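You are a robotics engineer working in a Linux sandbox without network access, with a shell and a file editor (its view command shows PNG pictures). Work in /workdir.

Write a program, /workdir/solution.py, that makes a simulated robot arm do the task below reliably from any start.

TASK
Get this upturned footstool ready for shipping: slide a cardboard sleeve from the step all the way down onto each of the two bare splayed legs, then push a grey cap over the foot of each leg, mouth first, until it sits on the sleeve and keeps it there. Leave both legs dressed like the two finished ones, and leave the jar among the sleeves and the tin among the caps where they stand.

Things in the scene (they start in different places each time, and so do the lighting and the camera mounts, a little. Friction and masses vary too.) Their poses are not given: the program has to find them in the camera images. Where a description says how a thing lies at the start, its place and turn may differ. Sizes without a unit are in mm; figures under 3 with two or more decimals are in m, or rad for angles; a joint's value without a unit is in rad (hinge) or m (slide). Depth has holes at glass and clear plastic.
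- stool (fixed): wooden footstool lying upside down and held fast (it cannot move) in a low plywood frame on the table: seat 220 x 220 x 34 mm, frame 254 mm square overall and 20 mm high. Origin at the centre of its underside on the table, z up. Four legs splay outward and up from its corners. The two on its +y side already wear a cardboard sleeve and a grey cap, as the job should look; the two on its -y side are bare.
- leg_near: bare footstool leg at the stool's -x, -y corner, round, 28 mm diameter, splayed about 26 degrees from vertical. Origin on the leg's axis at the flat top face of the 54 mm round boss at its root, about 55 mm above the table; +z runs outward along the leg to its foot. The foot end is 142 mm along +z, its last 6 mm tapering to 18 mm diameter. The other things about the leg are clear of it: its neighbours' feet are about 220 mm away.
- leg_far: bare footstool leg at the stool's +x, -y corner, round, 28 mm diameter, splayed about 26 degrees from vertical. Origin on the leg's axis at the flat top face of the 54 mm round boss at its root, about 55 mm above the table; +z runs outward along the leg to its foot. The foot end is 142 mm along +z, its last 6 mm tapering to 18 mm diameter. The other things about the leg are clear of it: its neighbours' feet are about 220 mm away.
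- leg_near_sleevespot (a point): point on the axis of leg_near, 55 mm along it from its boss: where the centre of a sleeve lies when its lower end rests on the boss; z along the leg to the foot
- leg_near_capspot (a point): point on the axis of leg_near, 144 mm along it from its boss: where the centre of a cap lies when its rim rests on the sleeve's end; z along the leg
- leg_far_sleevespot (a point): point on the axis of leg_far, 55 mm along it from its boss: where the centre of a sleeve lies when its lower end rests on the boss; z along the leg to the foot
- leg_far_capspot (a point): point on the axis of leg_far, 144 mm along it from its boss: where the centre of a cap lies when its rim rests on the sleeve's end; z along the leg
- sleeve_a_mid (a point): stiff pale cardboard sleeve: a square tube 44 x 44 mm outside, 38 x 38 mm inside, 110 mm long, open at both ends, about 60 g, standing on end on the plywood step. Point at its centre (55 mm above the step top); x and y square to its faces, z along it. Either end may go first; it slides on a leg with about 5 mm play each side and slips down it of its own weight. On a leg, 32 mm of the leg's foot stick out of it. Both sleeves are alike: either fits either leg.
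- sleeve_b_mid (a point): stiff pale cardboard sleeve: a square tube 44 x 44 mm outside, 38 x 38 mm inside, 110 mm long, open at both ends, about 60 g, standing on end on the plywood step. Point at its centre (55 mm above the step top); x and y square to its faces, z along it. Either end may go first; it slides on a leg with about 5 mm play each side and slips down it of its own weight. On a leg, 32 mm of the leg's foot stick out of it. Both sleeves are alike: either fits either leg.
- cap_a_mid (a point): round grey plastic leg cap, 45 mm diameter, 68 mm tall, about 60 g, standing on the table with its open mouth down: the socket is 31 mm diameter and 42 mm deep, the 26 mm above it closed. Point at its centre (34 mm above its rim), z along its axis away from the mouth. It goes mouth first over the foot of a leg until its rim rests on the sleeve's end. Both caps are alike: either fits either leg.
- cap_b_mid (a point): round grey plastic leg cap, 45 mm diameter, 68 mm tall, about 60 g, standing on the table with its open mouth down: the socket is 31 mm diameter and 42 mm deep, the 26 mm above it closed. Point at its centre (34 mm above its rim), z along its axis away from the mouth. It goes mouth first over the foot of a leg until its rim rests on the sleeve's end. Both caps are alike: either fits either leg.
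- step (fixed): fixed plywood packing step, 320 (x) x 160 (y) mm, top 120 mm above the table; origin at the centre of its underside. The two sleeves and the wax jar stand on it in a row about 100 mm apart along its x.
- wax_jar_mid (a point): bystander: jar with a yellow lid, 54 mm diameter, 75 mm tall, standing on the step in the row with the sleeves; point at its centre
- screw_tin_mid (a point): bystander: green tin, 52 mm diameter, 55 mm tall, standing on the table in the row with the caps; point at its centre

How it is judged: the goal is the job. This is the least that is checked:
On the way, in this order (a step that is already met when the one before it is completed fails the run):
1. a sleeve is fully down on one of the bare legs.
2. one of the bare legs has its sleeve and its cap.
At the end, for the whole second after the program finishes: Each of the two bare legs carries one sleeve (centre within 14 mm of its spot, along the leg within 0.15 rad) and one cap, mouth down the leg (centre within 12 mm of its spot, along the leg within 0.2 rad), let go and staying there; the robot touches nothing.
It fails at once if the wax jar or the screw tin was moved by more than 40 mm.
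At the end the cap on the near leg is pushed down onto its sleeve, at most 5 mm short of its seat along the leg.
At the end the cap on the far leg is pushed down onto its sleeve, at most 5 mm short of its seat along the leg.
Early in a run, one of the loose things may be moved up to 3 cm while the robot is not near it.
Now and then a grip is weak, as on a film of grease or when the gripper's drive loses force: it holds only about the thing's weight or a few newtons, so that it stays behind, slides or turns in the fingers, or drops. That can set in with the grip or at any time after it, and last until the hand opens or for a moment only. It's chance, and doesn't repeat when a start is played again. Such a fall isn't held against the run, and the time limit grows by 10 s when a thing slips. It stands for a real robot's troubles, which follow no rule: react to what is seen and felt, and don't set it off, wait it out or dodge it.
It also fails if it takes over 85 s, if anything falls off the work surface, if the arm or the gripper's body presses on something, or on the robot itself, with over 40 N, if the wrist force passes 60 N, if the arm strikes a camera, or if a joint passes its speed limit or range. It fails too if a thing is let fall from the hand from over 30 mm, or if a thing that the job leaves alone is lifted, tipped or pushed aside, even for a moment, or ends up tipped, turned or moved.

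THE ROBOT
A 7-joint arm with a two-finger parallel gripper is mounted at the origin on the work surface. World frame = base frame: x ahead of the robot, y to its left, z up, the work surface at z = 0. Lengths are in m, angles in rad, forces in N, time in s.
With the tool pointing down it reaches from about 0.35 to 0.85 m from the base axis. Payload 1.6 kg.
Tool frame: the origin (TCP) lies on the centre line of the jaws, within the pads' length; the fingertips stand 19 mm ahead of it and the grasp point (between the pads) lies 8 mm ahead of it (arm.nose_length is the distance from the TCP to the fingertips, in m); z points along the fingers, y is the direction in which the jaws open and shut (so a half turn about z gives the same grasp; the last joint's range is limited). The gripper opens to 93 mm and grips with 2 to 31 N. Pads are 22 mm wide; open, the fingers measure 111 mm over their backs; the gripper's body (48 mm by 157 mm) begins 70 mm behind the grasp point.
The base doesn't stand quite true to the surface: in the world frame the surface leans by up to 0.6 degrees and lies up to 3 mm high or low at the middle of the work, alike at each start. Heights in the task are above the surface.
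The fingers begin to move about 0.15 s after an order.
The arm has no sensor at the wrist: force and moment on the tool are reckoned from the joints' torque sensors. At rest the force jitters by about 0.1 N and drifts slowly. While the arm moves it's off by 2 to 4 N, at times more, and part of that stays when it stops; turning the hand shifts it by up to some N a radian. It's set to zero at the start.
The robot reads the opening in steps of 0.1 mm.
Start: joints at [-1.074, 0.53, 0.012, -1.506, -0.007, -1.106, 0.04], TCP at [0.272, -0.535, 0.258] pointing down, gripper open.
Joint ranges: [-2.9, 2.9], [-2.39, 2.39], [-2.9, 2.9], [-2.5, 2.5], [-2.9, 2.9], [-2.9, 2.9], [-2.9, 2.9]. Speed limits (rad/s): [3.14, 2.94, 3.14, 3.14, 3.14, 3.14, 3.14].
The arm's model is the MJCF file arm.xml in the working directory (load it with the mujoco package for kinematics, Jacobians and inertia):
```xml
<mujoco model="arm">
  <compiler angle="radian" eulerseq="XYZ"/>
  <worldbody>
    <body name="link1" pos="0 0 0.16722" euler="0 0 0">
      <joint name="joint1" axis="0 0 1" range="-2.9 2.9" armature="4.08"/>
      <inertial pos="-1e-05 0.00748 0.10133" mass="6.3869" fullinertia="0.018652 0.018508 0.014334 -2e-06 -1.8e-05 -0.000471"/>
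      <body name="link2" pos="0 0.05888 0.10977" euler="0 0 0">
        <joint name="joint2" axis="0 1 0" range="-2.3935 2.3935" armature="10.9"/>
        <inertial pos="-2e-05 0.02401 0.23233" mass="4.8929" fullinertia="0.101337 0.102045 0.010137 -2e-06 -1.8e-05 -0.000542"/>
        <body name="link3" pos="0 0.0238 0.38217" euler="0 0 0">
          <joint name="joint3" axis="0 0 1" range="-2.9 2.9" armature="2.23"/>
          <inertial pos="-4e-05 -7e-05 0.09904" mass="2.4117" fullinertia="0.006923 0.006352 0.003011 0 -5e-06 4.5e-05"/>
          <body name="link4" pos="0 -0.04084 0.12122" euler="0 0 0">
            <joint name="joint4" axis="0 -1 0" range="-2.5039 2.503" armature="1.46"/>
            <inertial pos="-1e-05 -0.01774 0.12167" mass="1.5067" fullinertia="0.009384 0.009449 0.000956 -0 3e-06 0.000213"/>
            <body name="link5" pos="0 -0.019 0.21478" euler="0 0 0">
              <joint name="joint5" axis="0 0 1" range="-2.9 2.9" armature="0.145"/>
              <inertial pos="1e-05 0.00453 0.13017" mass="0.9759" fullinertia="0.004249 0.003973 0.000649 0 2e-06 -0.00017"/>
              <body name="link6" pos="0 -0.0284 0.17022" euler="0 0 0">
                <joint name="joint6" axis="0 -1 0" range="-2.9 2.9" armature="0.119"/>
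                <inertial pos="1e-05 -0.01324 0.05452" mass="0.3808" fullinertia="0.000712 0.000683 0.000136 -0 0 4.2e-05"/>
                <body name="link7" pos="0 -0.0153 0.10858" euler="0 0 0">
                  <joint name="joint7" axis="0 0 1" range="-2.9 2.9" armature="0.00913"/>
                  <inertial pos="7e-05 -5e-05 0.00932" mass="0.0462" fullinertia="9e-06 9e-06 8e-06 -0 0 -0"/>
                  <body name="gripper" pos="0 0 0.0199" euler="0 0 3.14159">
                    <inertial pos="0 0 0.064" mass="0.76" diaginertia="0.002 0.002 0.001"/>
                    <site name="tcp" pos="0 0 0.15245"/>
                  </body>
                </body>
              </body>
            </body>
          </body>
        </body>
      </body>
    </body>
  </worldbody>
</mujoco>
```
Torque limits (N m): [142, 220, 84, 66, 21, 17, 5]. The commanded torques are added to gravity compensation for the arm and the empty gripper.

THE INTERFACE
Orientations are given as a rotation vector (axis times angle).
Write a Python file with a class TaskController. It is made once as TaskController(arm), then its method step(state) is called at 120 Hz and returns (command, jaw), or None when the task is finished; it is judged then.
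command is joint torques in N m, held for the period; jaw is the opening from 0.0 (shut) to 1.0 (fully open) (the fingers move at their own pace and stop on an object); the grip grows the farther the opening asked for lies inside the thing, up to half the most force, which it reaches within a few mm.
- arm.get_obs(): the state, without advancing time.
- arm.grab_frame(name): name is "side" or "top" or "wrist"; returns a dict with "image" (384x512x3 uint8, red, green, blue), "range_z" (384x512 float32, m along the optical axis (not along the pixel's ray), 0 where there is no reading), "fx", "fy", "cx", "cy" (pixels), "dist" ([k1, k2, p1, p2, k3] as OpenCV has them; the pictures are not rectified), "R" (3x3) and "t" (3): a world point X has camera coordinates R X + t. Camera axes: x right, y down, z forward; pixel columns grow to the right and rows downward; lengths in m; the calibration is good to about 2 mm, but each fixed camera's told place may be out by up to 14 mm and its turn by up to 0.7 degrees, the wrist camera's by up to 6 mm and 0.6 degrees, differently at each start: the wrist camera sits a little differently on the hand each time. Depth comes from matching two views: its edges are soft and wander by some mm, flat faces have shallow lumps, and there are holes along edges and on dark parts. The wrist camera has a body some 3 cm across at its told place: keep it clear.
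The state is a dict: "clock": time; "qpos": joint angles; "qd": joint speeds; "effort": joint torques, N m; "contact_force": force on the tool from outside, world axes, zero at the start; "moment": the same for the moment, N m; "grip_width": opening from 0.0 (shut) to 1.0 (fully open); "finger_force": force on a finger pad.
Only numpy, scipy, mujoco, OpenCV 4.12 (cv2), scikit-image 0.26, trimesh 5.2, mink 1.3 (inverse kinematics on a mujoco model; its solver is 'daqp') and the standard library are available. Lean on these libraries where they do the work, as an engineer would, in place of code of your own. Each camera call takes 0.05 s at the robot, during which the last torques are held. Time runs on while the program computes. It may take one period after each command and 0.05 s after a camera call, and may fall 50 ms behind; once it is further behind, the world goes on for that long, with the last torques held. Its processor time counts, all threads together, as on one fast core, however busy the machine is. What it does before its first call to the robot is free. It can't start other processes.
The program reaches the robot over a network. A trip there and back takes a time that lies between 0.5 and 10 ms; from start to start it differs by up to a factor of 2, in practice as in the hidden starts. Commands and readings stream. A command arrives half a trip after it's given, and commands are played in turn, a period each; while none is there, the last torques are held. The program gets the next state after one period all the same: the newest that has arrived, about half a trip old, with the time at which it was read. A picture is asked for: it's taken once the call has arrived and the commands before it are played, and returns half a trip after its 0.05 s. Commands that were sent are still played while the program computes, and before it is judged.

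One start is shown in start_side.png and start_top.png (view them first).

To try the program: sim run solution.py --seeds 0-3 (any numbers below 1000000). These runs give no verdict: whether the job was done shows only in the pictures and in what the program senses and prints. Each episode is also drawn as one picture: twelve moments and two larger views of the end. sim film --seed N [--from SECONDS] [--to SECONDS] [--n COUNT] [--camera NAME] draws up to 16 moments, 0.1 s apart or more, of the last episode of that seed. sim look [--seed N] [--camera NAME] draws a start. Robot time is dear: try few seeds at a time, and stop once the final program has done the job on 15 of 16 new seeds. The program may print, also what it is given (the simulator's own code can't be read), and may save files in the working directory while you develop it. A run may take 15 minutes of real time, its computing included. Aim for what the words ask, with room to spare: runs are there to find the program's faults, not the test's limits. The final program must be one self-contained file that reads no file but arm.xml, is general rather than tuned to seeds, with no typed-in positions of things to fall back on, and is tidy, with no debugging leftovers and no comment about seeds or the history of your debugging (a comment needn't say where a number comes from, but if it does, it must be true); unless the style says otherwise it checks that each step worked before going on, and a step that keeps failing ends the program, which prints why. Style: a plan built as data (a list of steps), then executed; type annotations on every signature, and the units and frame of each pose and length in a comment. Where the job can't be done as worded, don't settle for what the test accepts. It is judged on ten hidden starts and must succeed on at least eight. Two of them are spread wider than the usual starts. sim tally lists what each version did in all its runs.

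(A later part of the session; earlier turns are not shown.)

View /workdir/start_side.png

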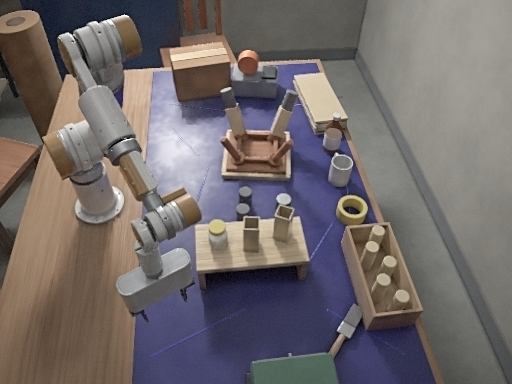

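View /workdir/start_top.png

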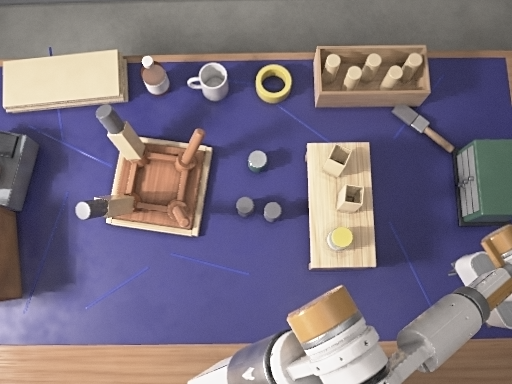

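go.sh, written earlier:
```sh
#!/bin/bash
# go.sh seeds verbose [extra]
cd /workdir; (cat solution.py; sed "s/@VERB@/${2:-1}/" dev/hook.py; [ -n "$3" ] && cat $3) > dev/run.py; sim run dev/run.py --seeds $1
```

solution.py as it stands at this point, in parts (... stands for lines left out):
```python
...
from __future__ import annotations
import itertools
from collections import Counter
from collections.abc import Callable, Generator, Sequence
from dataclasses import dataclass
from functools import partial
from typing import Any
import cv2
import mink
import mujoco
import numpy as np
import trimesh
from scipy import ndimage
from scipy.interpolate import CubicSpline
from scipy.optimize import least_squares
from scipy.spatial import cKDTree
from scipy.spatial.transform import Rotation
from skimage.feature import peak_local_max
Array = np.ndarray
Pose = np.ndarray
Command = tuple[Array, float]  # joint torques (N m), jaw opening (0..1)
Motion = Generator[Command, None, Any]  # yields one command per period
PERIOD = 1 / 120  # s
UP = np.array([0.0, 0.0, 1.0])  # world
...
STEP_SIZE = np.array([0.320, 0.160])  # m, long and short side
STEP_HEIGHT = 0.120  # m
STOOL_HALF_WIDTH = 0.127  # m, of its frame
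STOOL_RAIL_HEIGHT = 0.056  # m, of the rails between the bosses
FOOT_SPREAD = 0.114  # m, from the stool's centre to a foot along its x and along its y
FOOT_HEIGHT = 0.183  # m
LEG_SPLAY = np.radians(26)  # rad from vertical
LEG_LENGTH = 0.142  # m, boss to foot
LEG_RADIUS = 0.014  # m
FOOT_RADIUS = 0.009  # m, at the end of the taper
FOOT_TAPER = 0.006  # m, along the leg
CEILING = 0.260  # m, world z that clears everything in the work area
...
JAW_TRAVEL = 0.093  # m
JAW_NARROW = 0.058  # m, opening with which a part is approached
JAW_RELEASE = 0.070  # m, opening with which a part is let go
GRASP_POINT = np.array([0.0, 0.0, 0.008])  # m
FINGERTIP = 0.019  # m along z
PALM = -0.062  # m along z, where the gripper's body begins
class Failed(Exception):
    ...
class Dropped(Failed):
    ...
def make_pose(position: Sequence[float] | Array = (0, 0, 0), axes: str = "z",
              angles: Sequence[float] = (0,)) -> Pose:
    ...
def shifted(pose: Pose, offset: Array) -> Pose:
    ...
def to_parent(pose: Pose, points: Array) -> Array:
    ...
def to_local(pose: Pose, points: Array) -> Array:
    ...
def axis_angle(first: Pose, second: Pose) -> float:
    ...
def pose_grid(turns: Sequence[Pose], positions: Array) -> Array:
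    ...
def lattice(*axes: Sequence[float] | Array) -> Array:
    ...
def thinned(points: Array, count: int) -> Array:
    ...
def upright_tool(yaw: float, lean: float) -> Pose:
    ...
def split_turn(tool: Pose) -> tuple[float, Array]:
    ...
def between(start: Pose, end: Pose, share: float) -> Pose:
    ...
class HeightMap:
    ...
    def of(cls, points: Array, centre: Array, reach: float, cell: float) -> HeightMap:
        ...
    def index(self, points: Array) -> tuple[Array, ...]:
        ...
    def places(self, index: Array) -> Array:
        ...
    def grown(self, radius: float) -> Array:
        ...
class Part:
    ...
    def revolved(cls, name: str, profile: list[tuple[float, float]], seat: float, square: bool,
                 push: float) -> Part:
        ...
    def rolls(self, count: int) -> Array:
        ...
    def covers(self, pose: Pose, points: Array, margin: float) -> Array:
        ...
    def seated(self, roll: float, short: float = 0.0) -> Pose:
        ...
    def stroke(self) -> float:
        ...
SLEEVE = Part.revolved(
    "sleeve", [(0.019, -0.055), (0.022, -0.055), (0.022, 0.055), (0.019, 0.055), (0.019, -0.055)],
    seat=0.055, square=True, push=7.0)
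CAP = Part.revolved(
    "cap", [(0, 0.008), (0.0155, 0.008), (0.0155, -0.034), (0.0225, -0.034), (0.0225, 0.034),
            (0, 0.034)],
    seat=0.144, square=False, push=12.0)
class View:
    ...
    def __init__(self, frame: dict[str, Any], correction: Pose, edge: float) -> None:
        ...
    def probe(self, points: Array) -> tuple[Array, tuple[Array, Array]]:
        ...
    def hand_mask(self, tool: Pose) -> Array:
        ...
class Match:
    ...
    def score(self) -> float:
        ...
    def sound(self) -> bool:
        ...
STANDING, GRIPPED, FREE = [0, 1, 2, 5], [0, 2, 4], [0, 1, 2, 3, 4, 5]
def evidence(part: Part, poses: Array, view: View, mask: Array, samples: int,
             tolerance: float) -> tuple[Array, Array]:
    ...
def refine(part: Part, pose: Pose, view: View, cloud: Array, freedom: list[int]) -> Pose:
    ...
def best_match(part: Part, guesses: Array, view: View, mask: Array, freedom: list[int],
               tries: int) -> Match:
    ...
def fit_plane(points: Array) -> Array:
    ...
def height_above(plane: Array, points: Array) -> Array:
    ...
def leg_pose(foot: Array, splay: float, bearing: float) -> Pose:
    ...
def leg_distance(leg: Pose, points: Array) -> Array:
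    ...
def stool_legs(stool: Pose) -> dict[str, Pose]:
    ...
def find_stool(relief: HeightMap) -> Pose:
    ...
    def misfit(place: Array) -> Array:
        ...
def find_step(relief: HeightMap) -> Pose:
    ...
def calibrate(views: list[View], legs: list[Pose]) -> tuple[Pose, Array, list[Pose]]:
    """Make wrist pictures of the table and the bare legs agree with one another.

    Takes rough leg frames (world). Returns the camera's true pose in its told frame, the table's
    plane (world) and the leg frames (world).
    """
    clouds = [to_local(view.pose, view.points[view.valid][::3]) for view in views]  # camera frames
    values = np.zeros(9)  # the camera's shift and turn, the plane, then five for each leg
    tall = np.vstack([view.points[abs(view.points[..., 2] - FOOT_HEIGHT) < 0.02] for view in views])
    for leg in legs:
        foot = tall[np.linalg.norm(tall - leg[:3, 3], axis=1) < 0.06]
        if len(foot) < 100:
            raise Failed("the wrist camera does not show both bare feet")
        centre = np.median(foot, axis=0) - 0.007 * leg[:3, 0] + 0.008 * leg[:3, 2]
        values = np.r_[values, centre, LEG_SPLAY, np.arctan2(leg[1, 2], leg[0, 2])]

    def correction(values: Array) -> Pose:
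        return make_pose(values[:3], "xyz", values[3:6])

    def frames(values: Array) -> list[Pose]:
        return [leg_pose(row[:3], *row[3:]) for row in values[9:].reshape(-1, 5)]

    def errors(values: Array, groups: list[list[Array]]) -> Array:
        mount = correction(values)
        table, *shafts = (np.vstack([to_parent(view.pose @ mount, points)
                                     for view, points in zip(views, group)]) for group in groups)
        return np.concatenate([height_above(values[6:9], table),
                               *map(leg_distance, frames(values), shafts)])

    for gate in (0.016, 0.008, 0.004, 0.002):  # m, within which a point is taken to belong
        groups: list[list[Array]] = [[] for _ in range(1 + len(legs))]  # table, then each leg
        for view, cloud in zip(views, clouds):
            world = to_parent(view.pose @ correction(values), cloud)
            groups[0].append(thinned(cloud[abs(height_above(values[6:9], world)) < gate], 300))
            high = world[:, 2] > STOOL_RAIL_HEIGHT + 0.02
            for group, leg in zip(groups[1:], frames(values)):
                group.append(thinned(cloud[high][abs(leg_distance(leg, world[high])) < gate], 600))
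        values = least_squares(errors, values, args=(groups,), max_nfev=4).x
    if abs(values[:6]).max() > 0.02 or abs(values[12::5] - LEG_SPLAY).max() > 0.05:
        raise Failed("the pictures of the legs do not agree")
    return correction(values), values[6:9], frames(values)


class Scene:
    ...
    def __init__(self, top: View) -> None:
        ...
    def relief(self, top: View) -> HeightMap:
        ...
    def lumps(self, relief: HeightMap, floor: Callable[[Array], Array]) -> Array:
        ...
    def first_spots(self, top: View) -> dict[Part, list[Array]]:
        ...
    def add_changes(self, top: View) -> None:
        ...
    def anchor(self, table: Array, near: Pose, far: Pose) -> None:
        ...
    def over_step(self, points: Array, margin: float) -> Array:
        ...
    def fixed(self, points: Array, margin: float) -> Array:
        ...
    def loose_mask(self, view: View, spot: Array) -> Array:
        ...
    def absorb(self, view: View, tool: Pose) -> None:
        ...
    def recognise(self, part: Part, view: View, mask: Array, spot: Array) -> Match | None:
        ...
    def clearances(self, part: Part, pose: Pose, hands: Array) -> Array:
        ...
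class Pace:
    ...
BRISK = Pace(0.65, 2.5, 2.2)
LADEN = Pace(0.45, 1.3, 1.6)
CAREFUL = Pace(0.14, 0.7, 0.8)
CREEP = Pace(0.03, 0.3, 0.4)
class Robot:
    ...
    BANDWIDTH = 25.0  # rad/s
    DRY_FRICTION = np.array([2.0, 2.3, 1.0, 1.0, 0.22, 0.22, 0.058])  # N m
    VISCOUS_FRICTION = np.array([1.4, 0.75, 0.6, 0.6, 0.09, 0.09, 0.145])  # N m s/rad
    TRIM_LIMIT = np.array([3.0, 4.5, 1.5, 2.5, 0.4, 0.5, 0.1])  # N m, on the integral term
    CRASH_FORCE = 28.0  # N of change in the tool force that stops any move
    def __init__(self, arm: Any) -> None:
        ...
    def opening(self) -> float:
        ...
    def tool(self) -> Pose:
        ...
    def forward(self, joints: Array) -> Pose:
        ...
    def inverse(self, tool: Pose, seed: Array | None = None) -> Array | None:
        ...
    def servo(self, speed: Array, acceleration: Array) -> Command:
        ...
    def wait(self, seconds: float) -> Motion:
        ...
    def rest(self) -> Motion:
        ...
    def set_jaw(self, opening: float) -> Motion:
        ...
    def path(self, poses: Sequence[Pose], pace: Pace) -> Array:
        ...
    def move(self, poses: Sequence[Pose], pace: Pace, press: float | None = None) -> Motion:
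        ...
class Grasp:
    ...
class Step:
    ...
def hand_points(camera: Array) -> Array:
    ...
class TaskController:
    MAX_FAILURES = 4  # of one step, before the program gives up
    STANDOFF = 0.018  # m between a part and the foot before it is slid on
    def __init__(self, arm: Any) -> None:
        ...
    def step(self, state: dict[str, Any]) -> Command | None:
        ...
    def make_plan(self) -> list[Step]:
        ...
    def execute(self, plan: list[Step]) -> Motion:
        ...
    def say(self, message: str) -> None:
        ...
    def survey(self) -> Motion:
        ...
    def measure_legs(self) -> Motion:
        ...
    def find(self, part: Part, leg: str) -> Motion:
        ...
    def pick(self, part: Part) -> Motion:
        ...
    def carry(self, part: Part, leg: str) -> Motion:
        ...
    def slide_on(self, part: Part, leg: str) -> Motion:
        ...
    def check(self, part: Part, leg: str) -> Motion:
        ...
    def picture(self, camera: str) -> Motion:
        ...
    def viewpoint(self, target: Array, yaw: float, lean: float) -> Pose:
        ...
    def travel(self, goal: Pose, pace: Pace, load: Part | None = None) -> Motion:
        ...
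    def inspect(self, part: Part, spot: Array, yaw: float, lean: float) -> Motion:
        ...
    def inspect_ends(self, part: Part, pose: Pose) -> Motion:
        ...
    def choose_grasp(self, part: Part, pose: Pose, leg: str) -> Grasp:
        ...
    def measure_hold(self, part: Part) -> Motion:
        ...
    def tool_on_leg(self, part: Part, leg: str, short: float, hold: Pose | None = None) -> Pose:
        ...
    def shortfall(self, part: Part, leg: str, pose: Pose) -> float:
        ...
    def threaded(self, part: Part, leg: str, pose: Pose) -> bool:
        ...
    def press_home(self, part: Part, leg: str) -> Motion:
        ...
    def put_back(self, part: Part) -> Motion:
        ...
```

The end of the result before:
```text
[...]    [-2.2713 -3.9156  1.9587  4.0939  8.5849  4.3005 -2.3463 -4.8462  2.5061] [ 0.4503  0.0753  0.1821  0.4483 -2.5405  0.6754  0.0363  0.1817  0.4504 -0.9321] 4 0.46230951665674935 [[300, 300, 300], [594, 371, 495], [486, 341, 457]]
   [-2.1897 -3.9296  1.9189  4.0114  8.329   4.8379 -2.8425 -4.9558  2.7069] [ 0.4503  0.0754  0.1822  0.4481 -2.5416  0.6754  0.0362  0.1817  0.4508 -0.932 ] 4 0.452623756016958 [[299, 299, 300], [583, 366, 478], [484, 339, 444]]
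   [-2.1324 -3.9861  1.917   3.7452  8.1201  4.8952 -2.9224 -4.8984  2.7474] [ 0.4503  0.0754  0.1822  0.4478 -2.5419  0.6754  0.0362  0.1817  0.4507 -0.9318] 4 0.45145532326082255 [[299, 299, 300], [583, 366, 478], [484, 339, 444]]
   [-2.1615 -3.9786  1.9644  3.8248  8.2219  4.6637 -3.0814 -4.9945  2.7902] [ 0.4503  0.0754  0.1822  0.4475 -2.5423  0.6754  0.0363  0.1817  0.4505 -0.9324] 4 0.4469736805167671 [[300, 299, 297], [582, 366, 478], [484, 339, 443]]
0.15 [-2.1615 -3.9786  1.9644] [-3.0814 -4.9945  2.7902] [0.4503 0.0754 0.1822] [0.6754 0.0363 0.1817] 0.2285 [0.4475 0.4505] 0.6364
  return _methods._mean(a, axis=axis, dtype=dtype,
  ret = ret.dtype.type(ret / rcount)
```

```bash
cd /workdir; sed -i 's/abs(values\[:6\]).max() > 0.02 or/abs(values[:6]).max() > 0.03 or/' solution.py; rm data/run_*; time dev/go.sh 1-4 1 | grep -v "> \(survey\|measure\)" | cut -c1-170
```

```text
seed 1: ran (54.95 s, 0.19 s of it while the program computed)
  peaks (forces smoothed over 0.04 s; joint_speed as a share of its limit): {'wrist_N': 14.81, 'joint_speed': 0.7}
  printed:
      6.3 s  cal [ 4.5471 -2.7291 -1.2704] [4.8319 2.7605 3.4048] table [-3.1619 -4.6808  1.1649] top [  3.115  -15.5985]
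      6.3 s  legs [0.4469 0.0673 0.1824] [0.6744 0.1047 0.1816] d 0.2305 splay [0.4512 0.4543] ang 0.6411
      6.4 s  > find the sleeve for the far leg
          match f5 sleeve n=1038 seen 1667 miss 0 [ 0.6464 -0.2908  0.175 ] [0. 0. 1.]
          grasp tilt 35 yaw 98 roll -45 at [ 0.6458 -0.2863  0.2236]
      7.9 s  > pick the sleeve for the far leg
          match f6 sleeve n=1 seen 3529 miss 0 [ 0.6461 -0.2902  0.1754] [-0.  0.  1.]
          match f7 sleeve n=1904 seen 3960 miss 0 [ 0.646  -0.2905  0.1941] [-0.001  0.004  1.   ]
          hold slide 0.9 turn 0.004 w 43.8 ff 15.5 [-0.0094 -0.     41.1152]
     10.8 s  > carry the sleeve for the far leg
          match f8 sleeve n=1904 seen 3952 miss 0 [0.7008 0.0866 0.2472] [ 0.363 -0.248  0.898]
          hold slide 0.3 turn 0.001 w 43.8 ff 15.5 [ 0.081  -0.     41.3556]
     14.5 s  > slide on the sleeve for the far leg
          match f9 sleeve n=1904 seen 3990 miss 4 [0.6885 0.095  0.2166] [ 0.362 -0.247  0.899]
          hold slide 0.1 turn 0.000 w 43.8 ff 15.5 [ 0.1176 -0.     41.447 ]
     17.5 s  > check the sleeve for the far leg
          match f10 sleeve n=1944 seen 2905 miss 30 [0.6452 0.1233 0.1008] [ 0.423 -0.239  0.874]
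     18.7 s  the sleeve on the far leg is -0.8 mm from its seat
     18.8 s  > find the sleeve for the near leg
          match f11 sleeve n=1050 seen 1760 miss 0 [ 0.5467 -0.3164  0.1759] [0. 0. 1.]
          grasp tilt 20 yaw 4 roll 45 at [ 0.5494 -0.3163  0.2165]
     20.4 s  > pick the sleeve for the near leg
          match f12 sleeve n=1 seen 3240 miss 0 [ 0.5469 -0.3159  0.176 ] [-0. -0.  1.]
          match f13 sleeve n=1904 seen 3610 miss 6 [ 0.5469 -0.3159  0.1945] [0.002 0.001 1.   ]
          hold slide 0.6 turn 0.002 w 43.9 ff 15.5 [-0.0093 -0.     32.3935]
     23.2 s  > carry the sleeve for the near leg
          match f14 sleeve n=1904 seen 3600 miss 0 [0.428  0.0417 0.2484] [-0.259 -0.35   0.9  ]
          hold slide 0.2 turn 0.001 w 43.9 ff 15.5 [-0.0333 -0.     32.188 ]
     26.3 s  > slide on the sleeve for the near leg
          match f15 sleeve n=1904 seen 3588 miss 0 [0.4369 0.0537 0.2174] [-0.259 -0.351  0.9  ]
          hold slide 0.2 turn 0.000 w 43.9 ff 15.5 [-0.0632 -0.     32.3508]
     29.3 s  > check the sleeve for the near leg
          match f16 sleeve n=1944 seen 2342 miss 0 [0.4668 0.0939 0.1013] [-0.265 -0.358  0.895]
     30.7 s  the sleeve on the near leg is -0.4 mm from its seat
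     30.8 s  > find the cap for the far leg
          match f17 cap n=119 seen 1879 miss 20 [ 0.479  -0.0742  0.0338] [0. 0. 1.]
          grasp tilt 20 yaw 82 roll -45 at [ 0.4794 -0.0715  0.0533]
     32.2 s  > pick the cap for the far leg
          match f18 cap n=1 seen 1956 miss 0 [ 0.4788 -0.0731  0.0348] [-0.  0.  1.]
          match f19 cap n=1904 seen 2246 miss 0 [ 0.4788 -0.0734  0.053 ] [0.001 0.008 1.   ]
          hold slide 0.3 turn 0.008 w 44.6 ff 15.5 [ 0.0962 -0.     11.6687]
     35.3 s  > carry the cap for the far leg
          match f20 cap n=1904 seen 2204 miss 0 [0.6933 0.0917 0.2285] [ 0.363 -0.246  0.899]
          hold slide 0.0 turn 0.000 w 44.6 ff 15.5 [ 0.1157 -0.     11.7048]
     39.0 s  > slide on the cap for the far leg
          match f21 cap n=1904 seen 2218 miss 0 [0.6809 0.1003 0.1977] [ 0.363 -0.248  0.898]
          hold slide 0.0 turn 0.001 w 44.6 ff 15.5 [ 0.1168 -0.     11.7125]
     40.6 s  > check the cap for the far leg
          match f22 cap n=8 seen 1902 miss 0 [0.6753 0.1031 0.1829] [ 0.372 -0.258  0.892]
     41.9 s  the cap on the far leg is -0.1 mm from its seat
     41.9 s  > find the cap for the near leg
          match f23 cap n=10 seen 519 miss 930 [ 0.6436 -0.0684  0.0334] [0. 0. 1.]
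          match f23 cap n=3240 seen 1527 miss 734 [ 0.5867 -0.1219  0.0329] [0.54  0.84  0.058]
          match f24 cap n=130 seen 1692 miss 0 [ 0.6645 -0.0634  0.0329] [0. 0. 1.]
          grasp tilt 20 yaw 61 roll 45 at [ 0.6659 -0.0611  0.0524]
     44.0 s  > pick the cap for the near leg
          match f25 cap n=1 seen 2035 miss 0 [ 0.6642 -0.0631  0.0341] [-0. -0.  1.]
          match f26 cap n=1904 seen 2237 miss 0 [ 0.6641 -0.0635  0.0522] [0.002 0.004 1.   ]
          hold slide 0.3 turn 0.004 w 44.6 ff 15.5 [ 0.1009 -0.     11.7207]
     46.9 s  > carry the cap for the near leg
          match f27 cap n=1904 seen 2110 miss 0 [0.4342 0.0485 0.2272] [-0.27  -0.292  0.917]
          hold slide 1.9 turn 0.062 w 44.6 ff 15.5 [ 0.5895 -0.     13.5954]
     49.8 s  the cap slid 2 mm and turned 0.06 rad
          match f28 cap n=1904 seen 2145 miss 0 [0.4335 0.049  0.2291] [-0.261 -0.344  0.902]
          hold slide 0.0 turn 0.007 w 44.6 ff 15.5 [ 0.564   0.     13.5834]
     50.7 s  > slide on the cap for the near leg
          match f29 cap n=1904 seen 2112 miss 0 [0.4423 0.0612 0.1986] [-0.258 -0.355  0.898]
          hold slide 0.1 turn 0.004 w 44.6 ff 15.5 [ 0.6422 -0.     13.6001]
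     52.3 s  > check the cap for the near leg
          match f30 cap n=8 seen 2069 miss 0 [0.4463 0.0658 0.1836] [-0.273 -0.382  0.883]
     53.5 s  the cap on the near leg is -0.2 mm from its seat
     53.5 s  both legs are dressed
    /workdir/data/run_542_13448_14252.pkl
seed 2: ran (51.29 s, 0.21 s of it while the program computed)
  peaks (forces smoothed over 0.04 s; joint_speed as a share of its limit): {'wrist_N': 13.71, 'joint_speed': 0.7}
  printed:
      6.1 s  cal [ 0.1557 -4.8809 -2.0308] [ 1.6925 -2.0532 -5.4874] table [-2.8983 -5.0206  2.0935] top [-13.4283   3.7647]
      6.1 s  legs [0.4421 0.0513 0.1824] [0.6687 0.018  0.1821] d 0.2291 splay [0.4516 0.4482] ang 0.6312
      6.2 s  > find the sleeve for the far leg
          match f5 sleeve n=1098 seen 1827 miss 0 [ 0.6555 -0.2852  0.1746] [0. 0. 1.]
          grasp tilt 20 yaw 95 roll -45 at [ 0.6553 -0.2825  0.2151]
      7.5 s  > pick the sleeve for the far leg
          match f6 sleeve n=1 seen 3225 miss 0 [ 0.6549 -0.285   0.1751] [ 0. -0.  1.]
          match f7 sleeve n=1904 seen 3647 miss 6 [ 0.6549 -0.2853  0.1934] [-0.     0.004  1.   ]
          hold slide 0.4 turn 0.004 w 43.9 ff 15.4 [-0.0214  0.     32.5878]
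     10.4 s  > carry the sleeve for the far leg
          match f8 sleeve n=1904 seen 3479 miss 0 [ 0.6868 -0.009   0.2453] [ 0.272 -0.291  0.917]
          hold slide 2.4 turn 0.057 w 43.8 ff 15.5 [ 0.6773  0.     34.848 ]
     12.6 s  the sleeve slid 2 mm and turned 0.06 rad
          match f9 sleeve n=1904 seen 3461 miss 0 [ 0.6879 -0.0072  0.2479] [ 0.262 -0.343  0.902]
          hold slide 0.2 turn 0.002 w 43.8 ff 15.5 [ 0.6055  0.     34.7106]
     13.2 s  > slide on the sleeve for the far leg
          match f10 sleeve n=1904 seen 3434 miss 0 [0.6789 0.0044 0.217 ] [ 0.262 -0.346  0.901]
          hold slide 0.3 turn 0.000 w 43.8 ff 15.5 [ 0.6859  0.     34.9481]
     16.1 s  > check the sleeve for the far leg
          match f11 sleeve n=1944 seen 2249 miss 19 [0.6471 0.0435 0.1013] [ 0.308 -0.353  0.883]
     17.3 s  the sleeve on the far leg is -0.3 mm from its seat
     17.3 s  > find the sleeve for the near leg
          match f12 sleeve n=924 seen 2808 miss 0 [ 0.5625 -0.2816  0.175 ] [0. 0. 1.]
          grasp tilt 20 yaw 68 roll 45 at [ 0.5635 -0.279   0.2155]
     18.6 s  > pick the sleeve for the near leg
          match f13 sleeve n=1 seen 3204 miss 5 [ 0.5621 -0.2812  0.1759] [0. 0. 1.]
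          match f14 sleeve n=1904 seen 3632 miss 0 [ 0.562  -0.2815  0.1943] [0.002 0.004 1.   ]
          hold slide 0.6 turn 0.004 w 43.8 ff 15.5 [ 0.1774 -0.     32.4701]
     21.2 s  > carry the sleeve for the near leg
          match f15 sleeve n=1904 seen 3587 miss 0 [0.4166 0.0327 0.2477] [-0.352 -0.257  0.9  ]
          hold slide 0.6 turn 0.001 w 43.8 ff 15.5 [ 0.1755 -0.     33.0502]
     23.7 s  > slide on the sleeve for the near leg
          match f16 sleeve n=1904 seen 3621 miss 0 [0.4284 0.0412 0.2178] [-0.353 -0.258  0.9  ]
          hold slide 0.2 turn 0.000 w 43.8 ff 15.5 [ 0.1024 -0.     32.904 ]
     27.1 s  > check the sleeve for the near leg
          match f17 sleeve n=1944 seen 2254 miss 0 [0.4676 0.0704 0.1009] [-0.342 -0.262  0.903]
     28.5 s  the sleeve on the near leg is -0.3 mm from its seat
     28.6 s  > find the cap for the far leg
          match f18 cap n=132 seen 1657 miss 5 [ 0.5259 -0.1492  0.0346] [0. 0. 1.]
          grasp tilt 20 yaw 89 roll -45 at [ 0.526  -0.1465  0.0541]
     29.9 s  > pick the cap for the far leg
          match f19 cap n=1 seen 1940 miss 0 [ 0.5257 -0.1487  0.0345] [-0. -0.  1.]
          match f20 cap n=1904 seen 2224 miss 6 [ 0.5257 -0.1487  0.0525] [0.    0.005 1.   ]
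          hold slide 0.3 turn 0.005 w 44.7 ff 15.5 [-0.2824 -0.     11.8786]
     33.1 s  > carry the cap for the far leg
          match f21 cap n=1904 seen 2193 miss 0 [0.6824 0.     0.2291] [ 0.261 -0.346  0.901]
          hold slide 0.1 turn 0.000 w 44.7 ff 15.5 [-0.1951 -0.     11.9052]
     36.1 s  > slide on the cap for the far leg
          match f22 cap n=1904 seen 2195 miss 3 [0.6735 0.0117 0.1983] [ 0.262 -0.346  0.901]
          hold slide 0.0 turn 0.001 w 44.7 ff 15.5 [-0.2109 -0.     11.937 ]
     37.7 s  > check the cap for the far leg
          match f23 cap n=8 seen 1968 miss 2 [0.6702 0.0153 0.1825] [ 0.299 -0.385  0.873]
     38.9 s  the cap on the far leg is -0.3 mm from its seat
     39.0 s  > find the cap for the near leg
          match f24 cap n=3294 seen 1432 miss 863 [ 0.6681 -0.1042  0.0336] [0.667 0.745 0.009]
          match f25 cap n=110 seen 1482 miss 36 [ 0.4492 -0.0602  0.0342] [0. 0. 1.]
          grasp tilt 20 yaw 3 roll 45 at [ 0.4519 -0.0601  0.0537]
     41.4 s  > pick the cap for the near leg
          match f26 cap n=1 seen 1936 miss 0 [ 0.4493 -0.0612  0.0343] [-0.  0.  1.]
          match f27 cap n=1904 seen 2241 miss 0 [ 0.4494 -0.0615  0.0522] [-0.002  0.001  1.   ]
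          hold slide 0.1 turn 0.002 w 44.7 ff 15.5 [-0.1244 -0.     11.9294]
     44.5 s  > carry the cap for the near leg
          match f28 cap n=1904 seen 2211 miss 0 [0.4238 0.038  0.2294] [-0.353 -0.258  0.9  ]
          hold slide 0.1 turn 0.000 w 44.7 ff 15.5 [-0.1835 -0.     11.9226]
     47.1 s  > slide on the cap for the near leg
          match f29 cap n=1904 seen 2230 miss 0 [0.4358 0.0465 0.1987] [-0.353 -0.259  0.899]
          hold slide 0.1 turn 0.002 w 44.7 ff 15.5 [-0.1091 -0.     11.8999]
     48.7 s  > check the cap for the near leg
          match f30 cap n=8 seen 2101 miss 7 [0.4414 0.0493 0.1834] [-0.379 -0.278  0.882]
     49.8 s  the cap on the near leg is -0.3 mm from its seat
     49.9 s  both legs are dressed
    /workdir/data/run_572_13454_14250.pkl
seed 3: ran (54.89 s, 0.14 s of it while the program computed)
  peaks (forces smoothed over 0.04 s; joint_speed as a share of its limit): {'wrist_N': 11.75, 'joint_speed': 0.7}
  printed:
      6.3 s  cal [-0.3571 -0.4922  1.2716] [4.9934 5.2016 1.6956] table [-3.0632 -4.5273  1.8981] top [-0.6106 14.794 ]
      6.3 s  legs [0.4024 0.1286 0.1827] [0.6321 0.1353 0.1818] d 0.2298 splay [0.4469 0.4563] ang 0.6377
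      6.4 s  > find the sleeve for the far leg
          match f5 sleeve n=966 seen 2082 miss 0 [ 0.4403 -0.3748  0.1767] [0. 0. 1.]
          grasp tilt 20 yaw 82 roll -45 at [ 0.4406 -0.3721  0.2172]
      8.2 s  > pick the sleeve for the far leg
          match f6 sleeve n=1 seen 3174 miss 10 [ 0.4412 -0.3747  0.1767] [-0.  0.  1.]
          match f7 sleeve n=1904 seen 3595 miss 0 [ 0.441  -0.375   0.1954] [0.    0.004 1.   ]
          hold slide 0.9 turn 0.004 w 43.8 ff 15.5 [-0.1476  0.     32.1576]
     10.9 s  > carry the sleeve for the far leg
          match f8 sleeve n=1904 seen 3580 miss 0 [0.6561 0.1139 0.2474] [ 0.328 -0.294  0.898]
          hold slide 0.1 turn 0.000 w 43.8 ff 15.5 [-0.0864 -0.     32.2513]
     14.6 s  > slide on the sleeve for the far leg
          match f9 sleeve n=1904 seen 3577 miss 0 [0.6449 0.1239 0.2168] [ 0.328 -0.293  0.898]
          hold slide 0.1 turn 0.001 w 43.8 ff 15.5 [-0.109   0.     32.3393]
     17.5 s  > check the sleeve for the far leg
          match f10 sleeve n=1944 seen 2241 miss 9 [0.6061 0.157  0.1013] [ 0.353 -0.292  0.889]
     18.7 s  the sleeve on the far leg is -0.1 mm from its seat
     18.8 s  > find the sleeve for the near leg
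          match f11 sleeve n=918 seen 468 miss 219 [ 0.6377 -0.3854  0.142 ] [0. 0. 1.]
          match f11 sleeve n=1620 seen 152 miss 216 [ 0.6436 -0.3893  0.1069] [-0.002  0.007 -1.   ]
          match f12 sleeve n=900 seen 2412 miss 0 [ 0.5365 -0.3679  0.1763] [0. 0. 1.]
          grasp tilt 20 yaw 107 roll 45 at [ 0.5357 -0.3653  0.2168]
     21.4 s  > pick the sleeve for the near leg
          match f13 sleeve n=1 seen 3144 miss 0 [ 0.5367 -0.3676  0.1766] [ 0. -0.  1.]
          match f14 sleeve n=1904 seen 3591 miss 0 [ 0.5365 -0.3679  0.1946] [-0.  0.  1.]
          hold slide 0.1 turn 0.000 w 43.9 ff 15.4 [ 0.0081  0.     32.8817]
     24.4 s  > carry the sleeve for the near leg
          match f15 sleeve n=1904 seen 3534 miss 0 [0.3805 0.1056 0.2489] [-0.298 -0.312  0.902]
          hold slide 0.4 turn 0.001 w 43.9 ff 15.4 [ 0.1051  0.     32.493 ]
     27.7 s  > slide on the sleeve for the near leg
          match f16 sleeve n=1904 seen 3571 miss 0 [0.3908 0.1164 0.2179] [-0.299 -0.313  0.902]
          hold slide 0.0 turn 0.001 w 43.9 ff 15.4 [ 0.0859  0.     32.4975]
     31.6 s  > check the sleeve for the near leg
          match f17 sleeve n=1944 seen 2240 miss 0 [0.4254 0.1518 0.1013] [-0.313 -0.317  0.895]
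     33.1 s  the sleeve on the near leg is -0.4 mm from its seat
     33.2 s  > find the cap for the far leg
          match f18 cap n=132 seen 1712 miss 26 [ 0.5637 -0.0331  0.0338] [0. 0. 1.]
          grasp tilt 20 yaw 97 roll -45 at [ 0.5633 -0.0304  0.0533]
     34.6 s  > pick the cap for the far leg
          match f19 cap n=1 seen 1956 miss 0 [ 0.5629 -0.033   0.0344] [-0. -0.  1.]
          match f20 cap n=1904 seen 2222 miss 1 [ 0.563  -0.0333  0.0524] [-0.     0.001  1.   ]
          hold slide 0.2 turn 0.001 w 44.6 ff 15.5 [ 0.1492  0.     11.8695]
     38.0 s  > carry the cap for the far leg
          match f21 cap n=1904 seen 2181 miss 0 [0.6492 0.12   0.2286] [ 0.328 -0.294  0.898]
          hold slide 0.0 turn 0.001 w 44.6 ff 15.5 [ 0.1933 -0.     11.8679]
     40.4 s  > slide on the cap for the far leg
          match f22 cap n=1904 seen 2182 miss 0 [0.6381 0.13   0.1982] [ 0.328 -0.293  0.898]
          hold slide 0.1 turn 0.001 w 44.6 ff 15.5 [ 0.1636 -0.     11.8257]
     42.0 s  > check the cap for the far leg
          match f23 cap n=8 seen 1889 miss 2 [0.6331 0.1334 0.1829] [ 0.352 -0.32   0.88 ]
     43.2 s  the cap on the far leg is -0.2 mm from its seat
     43.3 s  > find the cap for the near leg
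          match f24 cap n=121 seen 1817 miss 25 [ 0.4421 -0.0562  0.0344] [0. 0. 1.]
          grasp tilt 20 yaw 96 roll 45 at [ 0.4418 -0.0535  0.0539]
     44.6 s  > pick the cap for the near leg
          match f25 cap n=1 seen 1943 miss 0 [ 0.4423 -0.0557  0.035 ] [-0. -0.  1.]
          match f26 cap n=1904 seen 2214 miss 0 [ 0.4423 -0.056   0.053 ] [-0.     0.001  1.   ]
          hold slide 0.3 turn 0.001 w 44.6 ff 15.5 [ 0.2146 -0.     11.8089]
     48.2 s  > carry the cap for the near leg
          match f27 cap n=1904 seen 2204 miss 0 [0.3869 0.1124 0.2297] [-0.298 -0.314  0.902]
          hold slide 0.1 turn 0.001 w 44.6 ff 15.5 [ 0.1971 -0.     11.7544]
     50.6 s  > slide on the cap for the near leg
          match f28 cap n=1904 seen 2194 miss 0 [0.3971 0.1228 0.1989] [-0.299 -0.311  0.902]
          hold slide 0.1 turn 0.002 w 44.6 ff 15.5 [ 0.2687  0.     11.7777]
     52.2 s  > check the cap for the near leg
          match f29 cap n=8 seen 2036 miss 0 [0.4009 0.1266 0.1836] [-0.32  -0.346  0.882]
     53.4 s  the cap on the near leg is -0.1 mm from its seat
     53.5 s  both legs are dressed
    /workdir/data/run_514_13453_14249.pkl
seed 4: ran (65.65 s, 0.16 s of it while the program computed)
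  peaks (forces smoothed over 0.04 s; joint_speed as a share of its limit): {'wrist_N': 9.82, 'joint_speed': 0.7}
  printed:
      6.1 s  cal [ 0.5727  2.314  -4.2364] [5.5184 1.3813 6.662 ] table [-3.0292 -4.5069  2.2641] top [ 6.2682 10.0289]
      6.1 s  legs [0.4904 0.064  0.1823] [0.7164 0.0295 0.1819] d 0.2286 splay [0.4467 0.4511] ang 0.6272
      6.2 s  > find the sleeve for the far leg
          match f5 sleeve n=942 seen 2300 miss 0 [ 0.4556 -0.2972  0.1757] [0. 0. 1.]
          grasp tilt 20 yaw -10 roll -25 at [ 0.4583 -0.2976  0.2252]
      7.6 s  > pick the sleeve for the far leg
          match f6 sleeve n=1 seen 3129 miss 10 [ 0.4557 -0.2972  0.1757] [-0.  0.  1.]
          match f7 sleeve n=1904 seen 3455 miss 0 [ 0.4556 -0.2974  0.1933] [0.004 0.001 1.   ]
          hold slide 0.4 turn 0.003 w 43.9 ff 15.5 [-0.1028  0.     42.3346]
     10.5 s  > carry the sleeve for the far leg
          match f8 sleeve n=1904 seen 3380 miss 0 [ 0.4557 -0.2971  0.2154] [ 0.003 -0.001  1.   ]
          hold slide 0.2 turn 0.000 w 43.9 ff 15.5 [-0.0621  0.     42.4797]
     13.7 s  carry the sleeve for the far leg: cannot reach [ 0.748 -0.011  0.368]
     13.7 s  > find the sleeve for the far leg
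          match f9 sleeve n=972 seen 2213 miss 0 [ 0.4557 -0.2973  0.1759] [0. 0. 1.]
          grasp tilt 20 yaw -9 roll -25 at [ 0.4584 -0.2977  0.2254]
     15.0 s  > pick the sleeve for the far leg
          match f10 sleeve n=1 seen 3105 miss 20 [ 0.4558 -0.2978  0.1758] [-0.  0.  1.]
          match f11 sleeve n=1904 seen 3401 miss 0 [ 0.4557 -0.298   0.1964] [0.001 0.001 1.   ]
          hold slide 2.7 turn 0.001 w 43.8 ff 15.5 [ 0.0174 -0.     39.3211]
     17.9 s  > carry the sleeve for the far leg
          match f12 sleeve n=1904 seen 3417 miss 0 [0.735  0.005  0.2456] [ 0.262 -0.349  0.9  ]
          hold slide 2.0 turn 0.001 w 43.8 ff 15.5 [ 0.0923 -0.     41.3527]
     23.0 s  > slide on the sleeve for the far leg
          match f13 sleeve n=1904 seen 3413 miss 0 [0.7267 0.0154 0.2171] [ 0.263 -0.347  0.9  ]
          hold slide 0.2 turn 0.000 w 43.8 ff 15.5 [ 0.0675 -0.     41.1963]
     25.9 s  > check the sleeve for the far leg
          match f14 sleeve n=1944 seen 1956 miss 40 [0.694  0.0559 0.1014] [ 0.313 -0.337  0.888]
     27.1 s  the sleeve on the far leg is -0.4 mm from its seat
     27.2 s  > find the sleeve for the near leg
          match f15 sleeve n=1074 seen 1756 miss 0 [ 0.5558 -0.2862  0.1749] [0. 0. 1.]
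          grasp tilt 20 yaw 87 roll 45 at [ 0.556  -0.2834  0.2154]
     28.6 s  > pick the sleeve for the near leg
          match f16 sleeve n=1 seen 3145 miss 0 [ 0.556  -0.286   0.1754] [-0.  0.  1.]
          match f17 sleeve n=1904 seen 3565 miss 0 [ 0.556  -0.2864  0.1938] [0.    0.004 1.   ]
          hold slide 0.5 turn 0.004 w 43.9 ff 15.4 [ 0.0566  0.     32.4686]
     31.4 s  > carry the sleeve for the near leg
          match f18 sleeve n=1904 seen 3534 miss 0 [0.4649 0.0454 0.2484] [-0.348 -0.256  0.902]
          hold slide 0.1 turn 0.000 w 43.9 ff 15.4 [ 0.0414 -0.     32.365 ]
     33.8 s  > slide on the sleeve for the near leg
          match f19 sleeve n=1904 seen 3570 miss 0 [0.4769 0.054  0.2175] [-0.348 -0.257  0.902]
          hold slide 0.0 turn 0.001 w 43.9 ff 15.4 [ 0.0494 -0.     32.3924]
     36.8 s  > check the sleeve for the near leg
          match f20 sleeve n=1944 seen 2265 miss 9 [0.5167 0.0825 0.101 ] [-0.364 -0.256  0.895]
     38.0 s  the sleeve on the near leg is -0.2 mm from its seat
     38.0 s  > find the cap for the far leg
          match f21 cap n=125 seen 1836 miss 10 [ 0.5375 -0.1034  0.0347] [0. 0. 1.]
          grasp tilt 20 yaw 92 roll -45 at [ 0.5374 -0.1007  0.0542]
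     39.3 s  > pick the cap for the far leg
          match f22 cap n=1 seen 1937 miss 0 [ 0.5377 -0.1032  0.0343] [ 0. -0.  1.]
          match f23 cap n=1904 seen 2159 miss 0 [ 0.5377 -0.1034  0.0521] [-0.     0.003  1.   ]
          hold slide 0.1 turn 0.003 w 44.6 ff 15.5 [ 0.0531 -0.     12.0205]
     42.5 s  > carry the cap for the far leg
          match f24 cap n=1904 seen 2157 miss 0 [0.7301 0.0118 0.2288] [ 0.261 -0.352  0.899]
          hold slide 0.1 turn 0.003 w 44.6 ff 15.5 [ 0.0036  0.     12.0961]
     47.6 s  > slide on the cap for the far leg
          match f25 cap n=1904 seen 2163 miss 0 [0.7211 0.0226 0.1981] [ 0.264 -0.345  0.901]
          hold slide 0.0 turn 0.002 w 44.6 ff 15.5 [-0.0016 -0.     12.1034]
     49.5 s  > check the cap for the far leg
          match f26 cap n=8 seen 1833 miss 0 [0.7169 0.0273 0.1829] [ 0.262 -0.364  0.894]
     50.8 s  the cap on the far leg is -0.1 mm from its seat
     50.9 s  > find the cap for the near leg
          match f27 cap n=3186 seen 1324 miss 475 [ 0.6776 -0.072   0.0334] [-0.522  0.852 -0.037]
          match f28 cap n=129 seen 1674 miss 25 [ 0.4266 -0.09    0.0347] [0. 0. 1.]
          grasp tilt 20 yaw 98 roll 45 at [ 0.4262 -0.0873  0.0542]
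     53.4 s  > pick the cap for the near leg
          match f29 cap n=1 seen 1961 miss 4 [ 0.4263 -0.0904  0.0347] [-0. -0.  1.]
          match f30 cap n=1904 seen 2207 miss 0 [ 0.4262 -0.0902  0.0526] [-0.     0.002  1.   ]
          hold slide 0.2 turn 0.002 w 44.6 ff 15.5 [-0.171  -0.     12.0179]
     57.3 s  > carry the cap for the near leg
          match f31 cap n=1904 seen 2014 miss 2 [0.4725 0.0491 0.2277] [-0.337 -0.165  0.927]
          hold slide 1.5 turn 0.095 w 44.6 ff 15.5 [ 0.5973  0.     13.255 ]
     60.1 s  the cap slid 1 mm and turned 0.09 rad
          match f32 cap n=1904 seen 1988 miss 0 [0.4721 0.0506 0.229 ] [-0.347 -0.253  0.903]
          hold slide 0.0 turn 0.003 w 44.6 ff 15.5 [ 0.575   0.     13.2628]
     61.2 s  > slide on the cap for the near leg
          match f33 cap n=1904 seen 2021 miss 0 [0.4842 0.0594 0.1986] [-0.348 -0.255  0.902]
          hold slide 0.1 turn 0.002 w 44.6 ff 15.5 [ 0.6018  0.     13.3226]
     63.0 s  > check the cap for the near leg
          match f34 cap n=8 seen 2078 miss 0 [0.4881 0.0621 0.183 ] [-0.391 -0.291  0.873]
     64.2 s  the cap on the near leg is -0.1 mm from its seat
     64.2 s  both legs are dressed
    /workdir/data/run_621_13451_14270.pkl
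seed 1 drawn, picture: /workdir/pics/film_19_1.png
seed 2 drawn, picture: /workdir/pics/film_19_2.png
seed 3 drawn, picture: /workdir/pics/film_19_3.png
seed 4 drawn, picture: /workdir/pics/film_19_4.png
4 run

real	1m33.303s
user	0m0.045s
sys	0m0.008s
```

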